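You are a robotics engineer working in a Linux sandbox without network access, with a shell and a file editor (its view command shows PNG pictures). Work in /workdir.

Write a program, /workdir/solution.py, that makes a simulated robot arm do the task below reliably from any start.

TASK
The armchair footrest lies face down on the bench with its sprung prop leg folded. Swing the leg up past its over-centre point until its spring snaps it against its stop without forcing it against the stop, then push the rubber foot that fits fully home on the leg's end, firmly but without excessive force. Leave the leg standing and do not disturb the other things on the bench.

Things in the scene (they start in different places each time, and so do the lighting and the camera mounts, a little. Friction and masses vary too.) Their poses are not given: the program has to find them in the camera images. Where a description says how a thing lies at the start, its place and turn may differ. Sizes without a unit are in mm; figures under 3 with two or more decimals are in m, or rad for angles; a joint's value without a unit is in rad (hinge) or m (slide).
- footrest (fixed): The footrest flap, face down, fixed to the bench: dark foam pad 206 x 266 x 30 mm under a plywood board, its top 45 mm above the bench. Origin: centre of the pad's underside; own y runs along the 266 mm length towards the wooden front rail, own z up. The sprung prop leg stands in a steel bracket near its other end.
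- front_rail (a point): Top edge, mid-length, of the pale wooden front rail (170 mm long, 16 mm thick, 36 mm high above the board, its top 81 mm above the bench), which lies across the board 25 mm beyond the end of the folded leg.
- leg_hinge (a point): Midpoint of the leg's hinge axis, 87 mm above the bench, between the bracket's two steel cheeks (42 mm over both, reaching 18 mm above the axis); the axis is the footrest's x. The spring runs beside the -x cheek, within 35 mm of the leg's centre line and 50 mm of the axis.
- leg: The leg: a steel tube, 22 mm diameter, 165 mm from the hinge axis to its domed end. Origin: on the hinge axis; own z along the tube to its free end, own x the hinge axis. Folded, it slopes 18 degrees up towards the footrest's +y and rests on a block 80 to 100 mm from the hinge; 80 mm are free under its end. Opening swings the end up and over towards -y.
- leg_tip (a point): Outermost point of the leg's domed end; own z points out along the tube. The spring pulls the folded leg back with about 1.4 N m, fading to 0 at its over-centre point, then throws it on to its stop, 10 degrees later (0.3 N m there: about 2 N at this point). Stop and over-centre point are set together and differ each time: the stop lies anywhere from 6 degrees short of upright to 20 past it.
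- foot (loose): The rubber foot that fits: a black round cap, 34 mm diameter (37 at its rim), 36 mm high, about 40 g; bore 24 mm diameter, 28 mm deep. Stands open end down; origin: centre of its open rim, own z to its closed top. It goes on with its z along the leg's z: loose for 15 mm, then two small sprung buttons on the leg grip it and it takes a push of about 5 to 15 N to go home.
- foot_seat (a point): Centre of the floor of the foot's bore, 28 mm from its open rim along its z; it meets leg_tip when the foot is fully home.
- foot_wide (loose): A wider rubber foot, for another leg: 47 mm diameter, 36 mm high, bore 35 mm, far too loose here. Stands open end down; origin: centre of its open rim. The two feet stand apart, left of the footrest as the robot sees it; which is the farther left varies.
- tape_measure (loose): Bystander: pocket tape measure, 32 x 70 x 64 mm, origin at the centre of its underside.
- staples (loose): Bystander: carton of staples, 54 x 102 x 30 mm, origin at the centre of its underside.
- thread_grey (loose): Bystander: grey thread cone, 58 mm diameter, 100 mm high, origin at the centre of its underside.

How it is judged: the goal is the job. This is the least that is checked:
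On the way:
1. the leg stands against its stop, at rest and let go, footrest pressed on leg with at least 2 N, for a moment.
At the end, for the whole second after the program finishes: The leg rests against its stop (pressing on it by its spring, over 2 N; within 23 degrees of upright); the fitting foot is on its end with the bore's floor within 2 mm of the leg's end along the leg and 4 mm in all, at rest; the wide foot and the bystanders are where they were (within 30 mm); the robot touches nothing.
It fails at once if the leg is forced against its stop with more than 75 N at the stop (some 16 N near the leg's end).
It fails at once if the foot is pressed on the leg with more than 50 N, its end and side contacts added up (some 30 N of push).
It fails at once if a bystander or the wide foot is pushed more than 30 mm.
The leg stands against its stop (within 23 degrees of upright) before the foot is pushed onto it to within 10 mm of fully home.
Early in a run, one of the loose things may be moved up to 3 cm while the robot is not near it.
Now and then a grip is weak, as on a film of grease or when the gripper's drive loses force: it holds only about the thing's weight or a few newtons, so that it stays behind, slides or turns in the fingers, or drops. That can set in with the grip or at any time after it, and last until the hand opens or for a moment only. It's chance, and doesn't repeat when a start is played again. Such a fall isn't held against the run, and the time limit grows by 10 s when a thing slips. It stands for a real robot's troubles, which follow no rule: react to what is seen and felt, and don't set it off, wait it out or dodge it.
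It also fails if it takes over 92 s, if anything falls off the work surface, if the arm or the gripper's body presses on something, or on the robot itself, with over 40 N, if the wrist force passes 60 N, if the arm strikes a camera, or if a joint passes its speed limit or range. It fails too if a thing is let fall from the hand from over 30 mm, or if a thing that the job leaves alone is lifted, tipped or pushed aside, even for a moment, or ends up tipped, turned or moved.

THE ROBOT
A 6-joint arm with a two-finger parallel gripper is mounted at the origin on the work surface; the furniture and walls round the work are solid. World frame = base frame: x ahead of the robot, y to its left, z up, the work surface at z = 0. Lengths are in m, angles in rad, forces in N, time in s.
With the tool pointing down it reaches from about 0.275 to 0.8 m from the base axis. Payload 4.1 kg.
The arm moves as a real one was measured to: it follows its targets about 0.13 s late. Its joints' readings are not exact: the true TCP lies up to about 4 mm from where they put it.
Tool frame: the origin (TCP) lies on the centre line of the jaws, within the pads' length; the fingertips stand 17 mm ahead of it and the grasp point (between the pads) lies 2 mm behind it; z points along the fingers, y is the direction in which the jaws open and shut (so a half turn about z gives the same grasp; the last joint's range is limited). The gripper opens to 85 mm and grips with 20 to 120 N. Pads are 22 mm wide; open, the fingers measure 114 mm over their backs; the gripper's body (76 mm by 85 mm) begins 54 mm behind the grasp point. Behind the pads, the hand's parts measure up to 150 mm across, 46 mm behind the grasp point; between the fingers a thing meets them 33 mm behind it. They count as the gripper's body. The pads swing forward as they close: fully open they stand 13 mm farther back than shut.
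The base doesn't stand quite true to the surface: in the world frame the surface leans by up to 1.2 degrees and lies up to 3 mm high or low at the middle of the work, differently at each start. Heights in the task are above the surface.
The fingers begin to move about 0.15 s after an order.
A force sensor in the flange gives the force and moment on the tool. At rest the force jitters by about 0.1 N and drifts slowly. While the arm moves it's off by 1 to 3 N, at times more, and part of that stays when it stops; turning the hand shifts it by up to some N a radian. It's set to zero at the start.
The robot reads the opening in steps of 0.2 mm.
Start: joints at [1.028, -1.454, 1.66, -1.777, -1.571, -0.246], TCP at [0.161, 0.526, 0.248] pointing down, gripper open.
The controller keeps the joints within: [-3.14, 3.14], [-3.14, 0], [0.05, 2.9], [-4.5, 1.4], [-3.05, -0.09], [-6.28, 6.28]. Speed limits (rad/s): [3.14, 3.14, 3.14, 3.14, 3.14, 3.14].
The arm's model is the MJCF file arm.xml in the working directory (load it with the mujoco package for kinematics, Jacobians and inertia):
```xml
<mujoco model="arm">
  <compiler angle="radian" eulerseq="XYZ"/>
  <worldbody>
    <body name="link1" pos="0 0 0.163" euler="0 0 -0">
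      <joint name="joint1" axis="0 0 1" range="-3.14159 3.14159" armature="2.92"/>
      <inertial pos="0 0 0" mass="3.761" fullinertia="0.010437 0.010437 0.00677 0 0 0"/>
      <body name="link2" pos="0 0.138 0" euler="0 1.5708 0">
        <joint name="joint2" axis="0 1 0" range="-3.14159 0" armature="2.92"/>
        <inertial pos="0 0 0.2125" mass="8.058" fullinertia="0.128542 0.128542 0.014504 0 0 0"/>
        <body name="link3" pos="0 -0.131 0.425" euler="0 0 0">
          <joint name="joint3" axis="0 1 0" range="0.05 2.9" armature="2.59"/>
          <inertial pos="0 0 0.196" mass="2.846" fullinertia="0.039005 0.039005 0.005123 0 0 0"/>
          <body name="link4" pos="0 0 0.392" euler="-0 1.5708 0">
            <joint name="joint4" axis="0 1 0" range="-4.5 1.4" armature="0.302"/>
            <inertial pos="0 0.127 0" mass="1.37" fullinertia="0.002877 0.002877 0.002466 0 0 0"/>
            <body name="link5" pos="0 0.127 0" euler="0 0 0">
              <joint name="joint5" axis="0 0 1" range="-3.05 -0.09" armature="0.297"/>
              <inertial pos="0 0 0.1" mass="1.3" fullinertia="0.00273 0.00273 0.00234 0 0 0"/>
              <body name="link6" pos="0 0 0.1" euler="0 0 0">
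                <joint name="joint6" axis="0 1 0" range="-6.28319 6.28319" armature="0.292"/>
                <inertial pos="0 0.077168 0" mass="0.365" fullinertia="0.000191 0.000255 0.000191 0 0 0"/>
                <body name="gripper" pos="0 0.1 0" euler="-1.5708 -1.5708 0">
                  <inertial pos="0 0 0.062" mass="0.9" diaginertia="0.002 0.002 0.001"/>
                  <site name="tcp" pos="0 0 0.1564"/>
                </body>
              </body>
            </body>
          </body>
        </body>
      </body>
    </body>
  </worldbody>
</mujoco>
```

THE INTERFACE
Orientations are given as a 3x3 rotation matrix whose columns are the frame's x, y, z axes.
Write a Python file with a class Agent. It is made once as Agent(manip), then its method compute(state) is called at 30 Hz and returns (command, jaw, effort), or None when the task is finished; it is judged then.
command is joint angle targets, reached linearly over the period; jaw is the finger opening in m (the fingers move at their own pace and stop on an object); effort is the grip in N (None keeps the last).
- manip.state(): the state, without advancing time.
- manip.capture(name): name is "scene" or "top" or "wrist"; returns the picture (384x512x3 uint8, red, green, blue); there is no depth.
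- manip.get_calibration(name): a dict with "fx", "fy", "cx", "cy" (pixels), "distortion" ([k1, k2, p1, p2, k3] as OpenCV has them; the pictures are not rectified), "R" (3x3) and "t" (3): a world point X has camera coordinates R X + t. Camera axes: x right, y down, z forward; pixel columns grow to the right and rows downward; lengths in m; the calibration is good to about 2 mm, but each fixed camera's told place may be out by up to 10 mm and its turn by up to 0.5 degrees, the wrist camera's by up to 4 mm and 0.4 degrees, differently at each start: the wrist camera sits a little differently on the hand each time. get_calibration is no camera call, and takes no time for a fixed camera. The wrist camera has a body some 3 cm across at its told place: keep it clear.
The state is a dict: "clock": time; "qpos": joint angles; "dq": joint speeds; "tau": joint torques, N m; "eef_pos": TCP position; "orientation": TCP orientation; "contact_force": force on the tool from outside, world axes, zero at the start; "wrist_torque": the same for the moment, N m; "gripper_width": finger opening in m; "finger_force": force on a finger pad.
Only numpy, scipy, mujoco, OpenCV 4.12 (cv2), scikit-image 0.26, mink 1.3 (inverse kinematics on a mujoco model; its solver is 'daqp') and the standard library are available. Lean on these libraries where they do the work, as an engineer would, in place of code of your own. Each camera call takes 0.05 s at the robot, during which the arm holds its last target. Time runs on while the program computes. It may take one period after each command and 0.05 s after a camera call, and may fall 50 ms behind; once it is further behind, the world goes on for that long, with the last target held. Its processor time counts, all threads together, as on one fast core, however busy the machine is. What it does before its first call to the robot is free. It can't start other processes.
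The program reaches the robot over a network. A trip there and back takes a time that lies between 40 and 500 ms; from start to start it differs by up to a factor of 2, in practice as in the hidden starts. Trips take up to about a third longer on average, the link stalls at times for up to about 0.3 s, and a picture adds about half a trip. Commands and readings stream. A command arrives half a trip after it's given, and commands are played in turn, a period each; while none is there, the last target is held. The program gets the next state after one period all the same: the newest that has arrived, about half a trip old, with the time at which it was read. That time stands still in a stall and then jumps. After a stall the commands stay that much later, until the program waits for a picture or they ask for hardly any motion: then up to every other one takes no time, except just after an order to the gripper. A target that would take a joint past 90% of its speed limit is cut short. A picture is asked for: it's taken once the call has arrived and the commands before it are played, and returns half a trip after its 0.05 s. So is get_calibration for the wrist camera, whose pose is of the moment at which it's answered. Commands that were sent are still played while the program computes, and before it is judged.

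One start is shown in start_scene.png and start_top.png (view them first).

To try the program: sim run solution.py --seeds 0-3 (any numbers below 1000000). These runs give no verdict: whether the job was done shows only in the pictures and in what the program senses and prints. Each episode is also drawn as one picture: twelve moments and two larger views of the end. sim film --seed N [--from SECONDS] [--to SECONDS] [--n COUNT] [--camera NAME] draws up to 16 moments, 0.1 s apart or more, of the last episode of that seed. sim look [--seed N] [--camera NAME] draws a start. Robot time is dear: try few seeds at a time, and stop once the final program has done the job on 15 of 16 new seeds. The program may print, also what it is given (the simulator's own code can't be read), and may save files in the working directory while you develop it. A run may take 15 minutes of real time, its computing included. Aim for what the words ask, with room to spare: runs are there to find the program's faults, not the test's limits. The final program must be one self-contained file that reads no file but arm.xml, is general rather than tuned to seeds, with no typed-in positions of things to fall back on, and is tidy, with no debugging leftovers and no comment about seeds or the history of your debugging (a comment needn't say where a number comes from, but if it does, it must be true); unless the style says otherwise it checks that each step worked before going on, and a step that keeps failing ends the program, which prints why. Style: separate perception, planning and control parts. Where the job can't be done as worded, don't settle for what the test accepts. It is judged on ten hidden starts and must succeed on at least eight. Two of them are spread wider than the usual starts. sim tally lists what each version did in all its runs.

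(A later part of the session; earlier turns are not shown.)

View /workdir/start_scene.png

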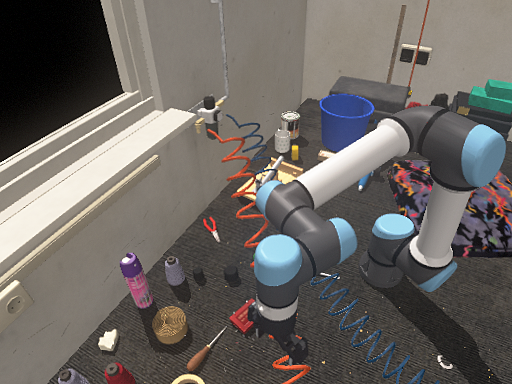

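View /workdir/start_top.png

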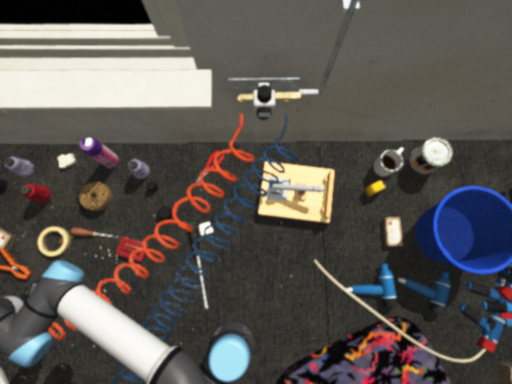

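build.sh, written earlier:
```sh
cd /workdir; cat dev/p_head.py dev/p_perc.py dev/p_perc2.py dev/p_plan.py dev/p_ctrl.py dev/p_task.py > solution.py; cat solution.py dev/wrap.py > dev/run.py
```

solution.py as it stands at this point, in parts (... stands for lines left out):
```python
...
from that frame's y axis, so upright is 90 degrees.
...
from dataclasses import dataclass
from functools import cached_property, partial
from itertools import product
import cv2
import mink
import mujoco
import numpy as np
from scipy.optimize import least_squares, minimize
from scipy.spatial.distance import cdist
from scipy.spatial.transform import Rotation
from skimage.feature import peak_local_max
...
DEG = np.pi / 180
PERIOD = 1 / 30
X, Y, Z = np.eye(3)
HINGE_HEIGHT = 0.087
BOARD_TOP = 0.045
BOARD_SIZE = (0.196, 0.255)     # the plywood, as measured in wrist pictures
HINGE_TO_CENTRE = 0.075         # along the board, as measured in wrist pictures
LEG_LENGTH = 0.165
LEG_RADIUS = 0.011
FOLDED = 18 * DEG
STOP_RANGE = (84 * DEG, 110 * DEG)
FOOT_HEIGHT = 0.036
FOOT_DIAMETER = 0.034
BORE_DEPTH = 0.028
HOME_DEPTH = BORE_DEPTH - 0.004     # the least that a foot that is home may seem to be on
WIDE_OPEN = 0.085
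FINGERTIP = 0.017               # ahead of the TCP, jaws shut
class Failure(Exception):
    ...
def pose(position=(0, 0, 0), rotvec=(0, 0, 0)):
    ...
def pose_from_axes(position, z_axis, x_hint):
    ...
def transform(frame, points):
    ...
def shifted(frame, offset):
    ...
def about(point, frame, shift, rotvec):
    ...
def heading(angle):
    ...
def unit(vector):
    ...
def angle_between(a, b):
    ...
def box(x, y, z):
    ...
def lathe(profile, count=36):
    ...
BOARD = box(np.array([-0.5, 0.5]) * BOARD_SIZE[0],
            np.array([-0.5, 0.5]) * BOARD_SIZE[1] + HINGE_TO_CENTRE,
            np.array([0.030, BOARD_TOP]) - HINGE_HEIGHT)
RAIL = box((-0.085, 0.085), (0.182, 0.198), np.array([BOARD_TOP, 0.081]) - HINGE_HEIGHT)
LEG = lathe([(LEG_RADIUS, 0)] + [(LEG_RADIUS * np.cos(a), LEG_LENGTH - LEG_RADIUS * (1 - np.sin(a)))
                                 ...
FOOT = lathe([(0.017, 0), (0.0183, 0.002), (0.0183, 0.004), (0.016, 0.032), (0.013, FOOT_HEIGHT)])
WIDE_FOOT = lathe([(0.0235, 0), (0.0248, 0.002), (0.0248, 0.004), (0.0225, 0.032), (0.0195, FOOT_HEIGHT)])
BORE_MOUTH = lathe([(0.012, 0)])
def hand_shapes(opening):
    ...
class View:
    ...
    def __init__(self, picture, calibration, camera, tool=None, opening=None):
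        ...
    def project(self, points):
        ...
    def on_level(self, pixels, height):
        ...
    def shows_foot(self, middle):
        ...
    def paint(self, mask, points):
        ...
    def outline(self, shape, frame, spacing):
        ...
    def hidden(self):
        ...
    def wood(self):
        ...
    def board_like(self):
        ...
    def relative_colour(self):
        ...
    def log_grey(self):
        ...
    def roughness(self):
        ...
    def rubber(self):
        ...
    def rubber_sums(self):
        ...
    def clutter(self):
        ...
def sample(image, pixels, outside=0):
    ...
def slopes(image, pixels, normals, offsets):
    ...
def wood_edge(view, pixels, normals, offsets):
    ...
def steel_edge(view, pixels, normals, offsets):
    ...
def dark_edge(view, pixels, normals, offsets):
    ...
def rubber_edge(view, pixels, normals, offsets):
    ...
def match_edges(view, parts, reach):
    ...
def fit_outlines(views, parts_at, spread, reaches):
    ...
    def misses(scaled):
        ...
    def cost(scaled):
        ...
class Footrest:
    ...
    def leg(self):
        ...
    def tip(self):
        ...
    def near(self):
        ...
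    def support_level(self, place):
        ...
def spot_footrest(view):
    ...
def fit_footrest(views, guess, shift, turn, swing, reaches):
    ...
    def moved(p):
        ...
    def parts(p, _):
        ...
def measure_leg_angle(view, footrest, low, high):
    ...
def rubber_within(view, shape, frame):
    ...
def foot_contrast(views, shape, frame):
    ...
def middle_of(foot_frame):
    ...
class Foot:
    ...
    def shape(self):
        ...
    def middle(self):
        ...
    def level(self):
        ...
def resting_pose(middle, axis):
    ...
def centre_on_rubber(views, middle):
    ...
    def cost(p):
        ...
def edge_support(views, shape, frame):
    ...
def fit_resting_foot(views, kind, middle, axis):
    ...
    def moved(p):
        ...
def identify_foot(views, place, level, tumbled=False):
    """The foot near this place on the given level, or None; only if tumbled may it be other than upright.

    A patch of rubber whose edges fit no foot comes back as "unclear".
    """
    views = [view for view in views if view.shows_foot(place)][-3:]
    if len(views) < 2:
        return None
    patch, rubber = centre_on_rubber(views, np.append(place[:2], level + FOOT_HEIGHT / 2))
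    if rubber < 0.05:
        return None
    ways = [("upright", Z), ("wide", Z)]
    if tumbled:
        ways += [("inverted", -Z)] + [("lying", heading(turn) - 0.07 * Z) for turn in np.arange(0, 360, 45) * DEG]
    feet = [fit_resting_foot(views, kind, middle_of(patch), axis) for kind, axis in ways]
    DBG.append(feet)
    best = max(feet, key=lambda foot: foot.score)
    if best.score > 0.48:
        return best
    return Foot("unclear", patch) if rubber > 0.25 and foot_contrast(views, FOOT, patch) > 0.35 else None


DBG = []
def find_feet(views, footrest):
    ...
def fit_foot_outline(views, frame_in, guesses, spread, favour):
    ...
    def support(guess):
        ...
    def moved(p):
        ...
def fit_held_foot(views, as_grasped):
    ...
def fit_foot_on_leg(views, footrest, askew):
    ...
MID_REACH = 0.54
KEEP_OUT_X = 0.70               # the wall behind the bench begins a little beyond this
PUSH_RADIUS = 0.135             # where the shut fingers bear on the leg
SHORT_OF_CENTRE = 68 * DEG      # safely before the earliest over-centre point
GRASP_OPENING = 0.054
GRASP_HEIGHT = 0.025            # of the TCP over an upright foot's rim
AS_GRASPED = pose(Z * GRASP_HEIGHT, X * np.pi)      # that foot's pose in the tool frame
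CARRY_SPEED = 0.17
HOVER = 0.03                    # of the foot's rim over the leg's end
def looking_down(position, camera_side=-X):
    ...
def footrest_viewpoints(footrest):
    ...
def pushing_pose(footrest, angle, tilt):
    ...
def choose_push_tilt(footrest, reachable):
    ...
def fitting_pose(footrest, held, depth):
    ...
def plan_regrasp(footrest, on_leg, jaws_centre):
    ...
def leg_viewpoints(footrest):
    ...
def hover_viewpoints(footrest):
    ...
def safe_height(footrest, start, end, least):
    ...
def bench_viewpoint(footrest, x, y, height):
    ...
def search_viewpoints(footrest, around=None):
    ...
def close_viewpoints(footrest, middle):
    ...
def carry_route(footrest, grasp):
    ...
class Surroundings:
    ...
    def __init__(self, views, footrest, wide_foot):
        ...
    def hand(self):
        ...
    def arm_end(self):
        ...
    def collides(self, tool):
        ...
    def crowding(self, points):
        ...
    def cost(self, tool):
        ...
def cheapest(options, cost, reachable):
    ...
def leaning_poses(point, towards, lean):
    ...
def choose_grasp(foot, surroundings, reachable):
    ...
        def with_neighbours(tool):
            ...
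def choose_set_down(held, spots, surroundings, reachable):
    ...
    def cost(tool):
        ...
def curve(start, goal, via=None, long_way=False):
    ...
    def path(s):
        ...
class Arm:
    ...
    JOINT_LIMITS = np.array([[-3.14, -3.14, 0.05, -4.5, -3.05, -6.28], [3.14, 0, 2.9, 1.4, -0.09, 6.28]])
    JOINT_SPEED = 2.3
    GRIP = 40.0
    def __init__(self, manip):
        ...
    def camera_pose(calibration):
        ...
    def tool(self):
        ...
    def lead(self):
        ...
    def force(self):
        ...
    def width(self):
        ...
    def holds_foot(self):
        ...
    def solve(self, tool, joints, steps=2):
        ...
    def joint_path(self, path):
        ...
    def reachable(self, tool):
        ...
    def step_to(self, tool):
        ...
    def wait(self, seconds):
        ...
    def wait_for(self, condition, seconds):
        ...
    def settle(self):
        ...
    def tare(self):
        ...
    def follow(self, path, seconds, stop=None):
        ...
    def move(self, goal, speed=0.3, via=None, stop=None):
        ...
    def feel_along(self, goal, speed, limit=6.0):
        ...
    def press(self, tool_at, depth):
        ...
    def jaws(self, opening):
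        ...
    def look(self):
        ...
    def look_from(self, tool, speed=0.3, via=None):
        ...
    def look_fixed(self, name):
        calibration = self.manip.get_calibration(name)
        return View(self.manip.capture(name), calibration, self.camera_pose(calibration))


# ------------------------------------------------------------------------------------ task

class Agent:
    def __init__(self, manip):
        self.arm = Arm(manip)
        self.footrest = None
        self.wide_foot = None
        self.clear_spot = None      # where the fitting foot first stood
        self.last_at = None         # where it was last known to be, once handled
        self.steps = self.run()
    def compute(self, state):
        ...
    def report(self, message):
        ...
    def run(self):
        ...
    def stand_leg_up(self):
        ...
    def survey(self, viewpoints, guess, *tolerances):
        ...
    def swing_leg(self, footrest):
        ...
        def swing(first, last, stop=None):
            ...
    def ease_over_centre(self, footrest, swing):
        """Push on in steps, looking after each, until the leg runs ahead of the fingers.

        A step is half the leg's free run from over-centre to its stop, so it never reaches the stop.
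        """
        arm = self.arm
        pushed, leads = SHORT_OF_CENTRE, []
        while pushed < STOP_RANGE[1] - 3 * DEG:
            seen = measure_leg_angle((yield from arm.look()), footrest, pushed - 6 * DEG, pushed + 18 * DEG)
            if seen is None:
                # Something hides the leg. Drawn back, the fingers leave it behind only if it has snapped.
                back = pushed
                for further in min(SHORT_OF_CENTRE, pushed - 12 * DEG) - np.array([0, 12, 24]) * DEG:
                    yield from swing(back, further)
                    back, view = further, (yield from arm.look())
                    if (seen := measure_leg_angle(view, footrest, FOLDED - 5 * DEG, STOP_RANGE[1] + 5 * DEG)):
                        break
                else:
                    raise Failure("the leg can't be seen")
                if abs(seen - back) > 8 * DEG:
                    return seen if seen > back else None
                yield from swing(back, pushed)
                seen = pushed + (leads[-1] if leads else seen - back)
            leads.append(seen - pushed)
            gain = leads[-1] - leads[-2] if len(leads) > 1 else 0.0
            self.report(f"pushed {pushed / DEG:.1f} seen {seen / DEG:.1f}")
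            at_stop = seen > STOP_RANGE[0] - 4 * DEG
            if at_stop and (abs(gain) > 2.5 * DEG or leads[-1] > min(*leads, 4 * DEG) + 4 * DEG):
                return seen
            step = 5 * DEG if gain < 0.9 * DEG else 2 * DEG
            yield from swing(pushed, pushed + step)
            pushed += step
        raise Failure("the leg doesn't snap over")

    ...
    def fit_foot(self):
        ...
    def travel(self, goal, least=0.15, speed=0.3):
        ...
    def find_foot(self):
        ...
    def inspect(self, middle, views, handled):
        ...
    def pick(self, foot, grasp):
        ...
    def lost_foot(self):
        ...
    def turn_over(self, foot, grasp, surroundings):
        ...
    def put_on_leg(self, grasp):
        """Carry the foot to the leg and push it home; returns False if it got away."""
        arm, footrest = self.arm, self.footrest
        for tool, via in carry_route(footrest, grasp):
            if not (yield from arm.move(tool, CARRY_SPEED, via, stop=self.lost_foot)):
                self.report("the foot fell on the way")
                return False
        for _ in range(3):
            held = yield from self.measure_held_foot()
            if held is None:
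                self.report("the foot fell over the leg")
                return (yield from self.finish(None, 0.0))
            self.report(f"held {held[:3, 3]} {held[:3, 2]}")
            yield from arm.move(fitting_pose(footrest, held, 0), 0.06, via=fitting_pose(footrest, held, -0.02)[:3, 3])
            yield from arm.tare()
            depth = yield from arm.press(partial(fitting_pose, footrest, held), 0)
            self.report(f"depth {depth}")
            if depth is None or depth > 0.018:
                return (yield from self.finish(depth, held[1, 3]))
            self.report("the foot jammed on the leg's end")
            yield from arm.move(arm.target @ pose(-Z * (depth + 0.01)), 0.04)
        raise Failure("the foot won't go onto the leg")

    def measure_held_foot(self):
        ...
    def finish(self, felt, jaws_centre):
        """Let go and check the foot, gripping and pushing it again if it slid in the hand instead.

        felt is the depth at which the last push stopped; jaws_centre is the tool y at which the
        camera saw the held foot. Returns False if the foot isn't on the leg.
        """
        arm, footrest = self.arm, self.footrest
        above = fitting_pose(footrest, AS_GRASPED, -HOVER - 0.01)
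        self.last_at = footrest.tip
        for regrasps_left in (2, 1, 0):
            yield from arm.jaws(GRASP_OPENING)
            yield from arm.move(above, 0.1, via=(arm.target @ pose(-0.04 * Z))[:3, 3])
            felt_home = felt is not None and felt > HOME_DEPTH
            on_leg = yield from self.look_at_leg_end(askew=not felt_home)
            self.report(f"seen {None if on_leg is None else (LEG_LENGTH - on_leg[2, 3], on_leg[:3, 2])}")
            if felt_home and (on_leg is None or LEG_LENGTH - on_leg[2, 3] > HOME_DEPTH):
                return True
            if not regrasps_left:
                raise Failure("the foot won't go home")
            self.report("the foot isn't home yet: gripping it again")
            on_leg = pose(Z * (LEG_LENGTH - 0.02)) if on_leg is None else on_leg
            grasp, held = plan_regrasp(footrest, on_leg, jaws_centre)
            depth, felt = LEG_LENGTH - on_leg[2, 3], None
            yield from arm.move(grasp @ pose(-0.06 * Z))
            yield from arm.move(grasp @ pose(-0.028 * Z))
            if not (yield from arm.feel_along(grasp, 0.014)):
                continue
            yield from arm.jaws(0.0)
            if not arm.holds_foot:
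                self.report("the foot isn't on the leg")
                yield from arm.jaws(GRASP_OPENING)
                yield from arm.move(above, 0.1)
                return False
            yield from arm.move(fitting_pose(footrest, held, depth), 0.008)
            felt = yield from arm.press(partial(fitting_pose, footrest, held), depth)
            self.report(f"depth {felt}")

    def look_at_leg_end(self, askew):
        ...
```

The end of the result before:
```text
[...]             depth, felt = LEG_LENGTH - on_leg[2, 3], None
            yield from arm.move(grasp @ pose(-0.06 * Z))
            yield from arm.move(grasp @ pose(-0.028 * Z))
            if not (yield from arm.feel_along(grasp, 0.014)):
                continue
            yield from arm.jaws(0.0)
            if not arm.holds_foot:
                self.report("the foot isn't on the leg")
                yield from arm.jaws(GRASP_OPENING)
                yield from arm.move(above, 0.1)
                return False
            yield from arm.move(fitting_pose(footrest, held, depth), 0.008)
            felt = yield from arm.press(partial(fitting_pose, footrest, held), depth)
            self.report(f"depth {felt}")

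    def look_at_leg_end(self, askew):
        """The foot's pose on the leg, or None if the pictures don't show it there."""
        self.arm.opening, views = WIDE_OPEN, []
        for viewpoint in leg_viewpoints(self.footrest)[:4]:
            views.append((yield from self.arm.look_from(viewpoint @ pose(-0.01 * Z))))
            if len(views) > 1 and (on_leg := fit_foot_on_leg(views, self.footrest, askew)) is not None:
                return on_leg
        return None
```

```bash
cd /workdir; cat > /tmp/e.py <<'EOF'
exec(open('dev/ed.py').read())
sub('dev/p_perc2.py',("    DBG.append(feet)\n",""),("DBG = []\n",""))
sub('dev/p_task.py',
 ('''            self.report(f"pushed {pushed / DEG:.1f} seen {seen / DEG:.1f}")\n''',''),
 ('''            self.report(f"held {held[:3, 3]} {held[:3, 2]}")\n''',''),
 ('''            self.report(f"depth {depth}")\n''',''),
 ('''            self.report(f"depth {felt}")\n''',''),
 ('''            self.report(f"seen {None if on_leg is None else (LEG_LENGTH - on_leg[2, 3], on_leg[:3, 2])}")
            if felt_home and (on_leg is None or LEG_LENGTH - on_leg[2, 3] > HOME_DEPTH):
''','''            seen = None if on_leg is None else LEG_LENGTH - on_leg[2, 3]
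            self.report(f"the foot's depth on the leg: felt {in_mm(felt)}, seen {in_mm(seen)}")
            if felt_home and (seen is None or seen > HOME_DEPTH):
'''),
 ('''class Agent:
''','''def in_mm(length):
    return "unknown" if length is None else f"{1000 * length:.1f} mm"


class Agent:
'''),
)
EOF
python3 /tmp/e.py; sh dev/build.sh; awk 'length>120{print FILENAME": "FNR": "length}' solution.py; python3 -m pyflakes solution.py 2>&1 | head; python3 - <<'EOF'
import re,ast
s=open('/workdir/solution.py').read()
t=ast.parse(s)
names=set()
for n in ast.walk(t):
    if isinstance(n,(ast.FunctionDef,ast.ClassDef)): names.add(n.name)
for n in t.body:
    if isinstance(n,ast.Assign):
        for x in ast.walk(n.targets[0]):
            if isinstance(x,ast.Name): names.add(x.id)
    if isinstance(n,(ast.Import,ast.ImportFrom)):
        for a in n.names: names.add(a.name)
for n in sorted(names):
    if len(re.findall(r'\b'+n+r'\b',s))<2: print('unused',n)
EOF
grep -n -B3 -A1 '^def middle_of\|^# -----\|^def find_feet' solution.py; sim tally | tail -30
```

```text
solution.py: 793: 121
unused compute
unused numpy
89-    return np.arccos(np.clip(unit(a) @ unit(b), -1, 1))
90-
91-
92:# ------------------------------------------------------------------------------ perception
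93-# A shape is a cloud of points whose convex hull is the body.
--
430-    return np.sum(steps) / max(len(steps), 25)
431-
432-
433:def middle_of(foot_frame):
434-    return transform(foot_frame, Z * FOOT_HEIGHT / 2)
--
518-    return Foot("unclear", patch) if rubber > 0.25 and foot_contrast(views, FOOT, patch) > 0.35 else None
519-
520-
521:def find_feet(views, footrest):
522-    """The feet, on the bench or on the board, that show in one of the latest views and in another."""
--
572-    return fit_foot_outline(views, lambda _: footrest.leg, guesses, slack, favour=1.0)
573-
574-
575:# -------------------------------------------------------------------------------- planning
576-
--
795-    return cheapest(options, cost, reachable)
796-
797-
798:# --------------------------------------------------------------------------------- control
799-
--
1001-        return View(self.manip.capture(name), calibration, self.camera_pose(calibration))
1002-
1003-
1004:# ------------------------------------------------------------------------------------ task
1005-
versions 1-5: 11 runs
version 6, dev/run.py: 4 runs, on seeds 4-7; peak wrist force 19 N, highest fall 0 mm, largest shift of a thing to be left alone 0 mm
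version 7, dev/run.py: 4 runs, on seeds 4-5,29,36; peak wrist force 18 N, highest fall 0 mm, largest shift of a thing to be left alone 0 mm
version 8, dev/run_inj.py: 1 runs, on seeds 8; peak wrist force 60 N, highest fall 0 mm, largest shift of a thing to be left alone 0 mm
version 9, dev/run_inj.py: 3 runs, on seeds 9-11; peak wrist force 63 N, highest fall 179 mm, largest shift of a thing to be left alone 0 mm
version 10, dev/run_inj.py: 1 runs, on seeds 8; peak wrist force 20 N, highest fall 0 mm, largest shift of a thing to be left alone 0 mm
version 11, dev/run_inj.py: 3 runs, on seeds 9-11; peak wrist force 19 N, highest fall 142 mm, largest shift of a thing to be left alone 0 mm
version 12, dev/run_inj.py: 2 runs, on seeds 12-13; peak wrist force 23 N, highest fall 0 mm, largest shift of a thing to be left alone 0 mm
version 13, dev/run_inj.py: 3 runs, on seeds 8,12,14; peak wrist force 19 N, highest fall 0 mm, largest shift of a thing to be left alone 0 mm
version 14, dev/run_inj.py: 1 runs, on seeds 14; peak wrist force 19 N, highest fall 0 mm, largest shift of a thing to be left alone 0 mm
version 15, dev/run_inj.py: 2 runs, on seeds 15-16; peak wrist force 15 N, highest fall 5 mm, largest shift of a thing to be left alone 10 mm
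version 16, dev/run_inj.py: 1 runs, on seeds 14; peak wrist force 19 N, highest fall 0 mm, largest shift of a thing to be left alone 0 mm
version 17, dev/run_inj.py: 1 runs, on seeds 16; peak wrist force 4 N, highest fall 7 mm, largest shift of a thing to be left alone 28 mm
The program as it stands hasn't run.
```

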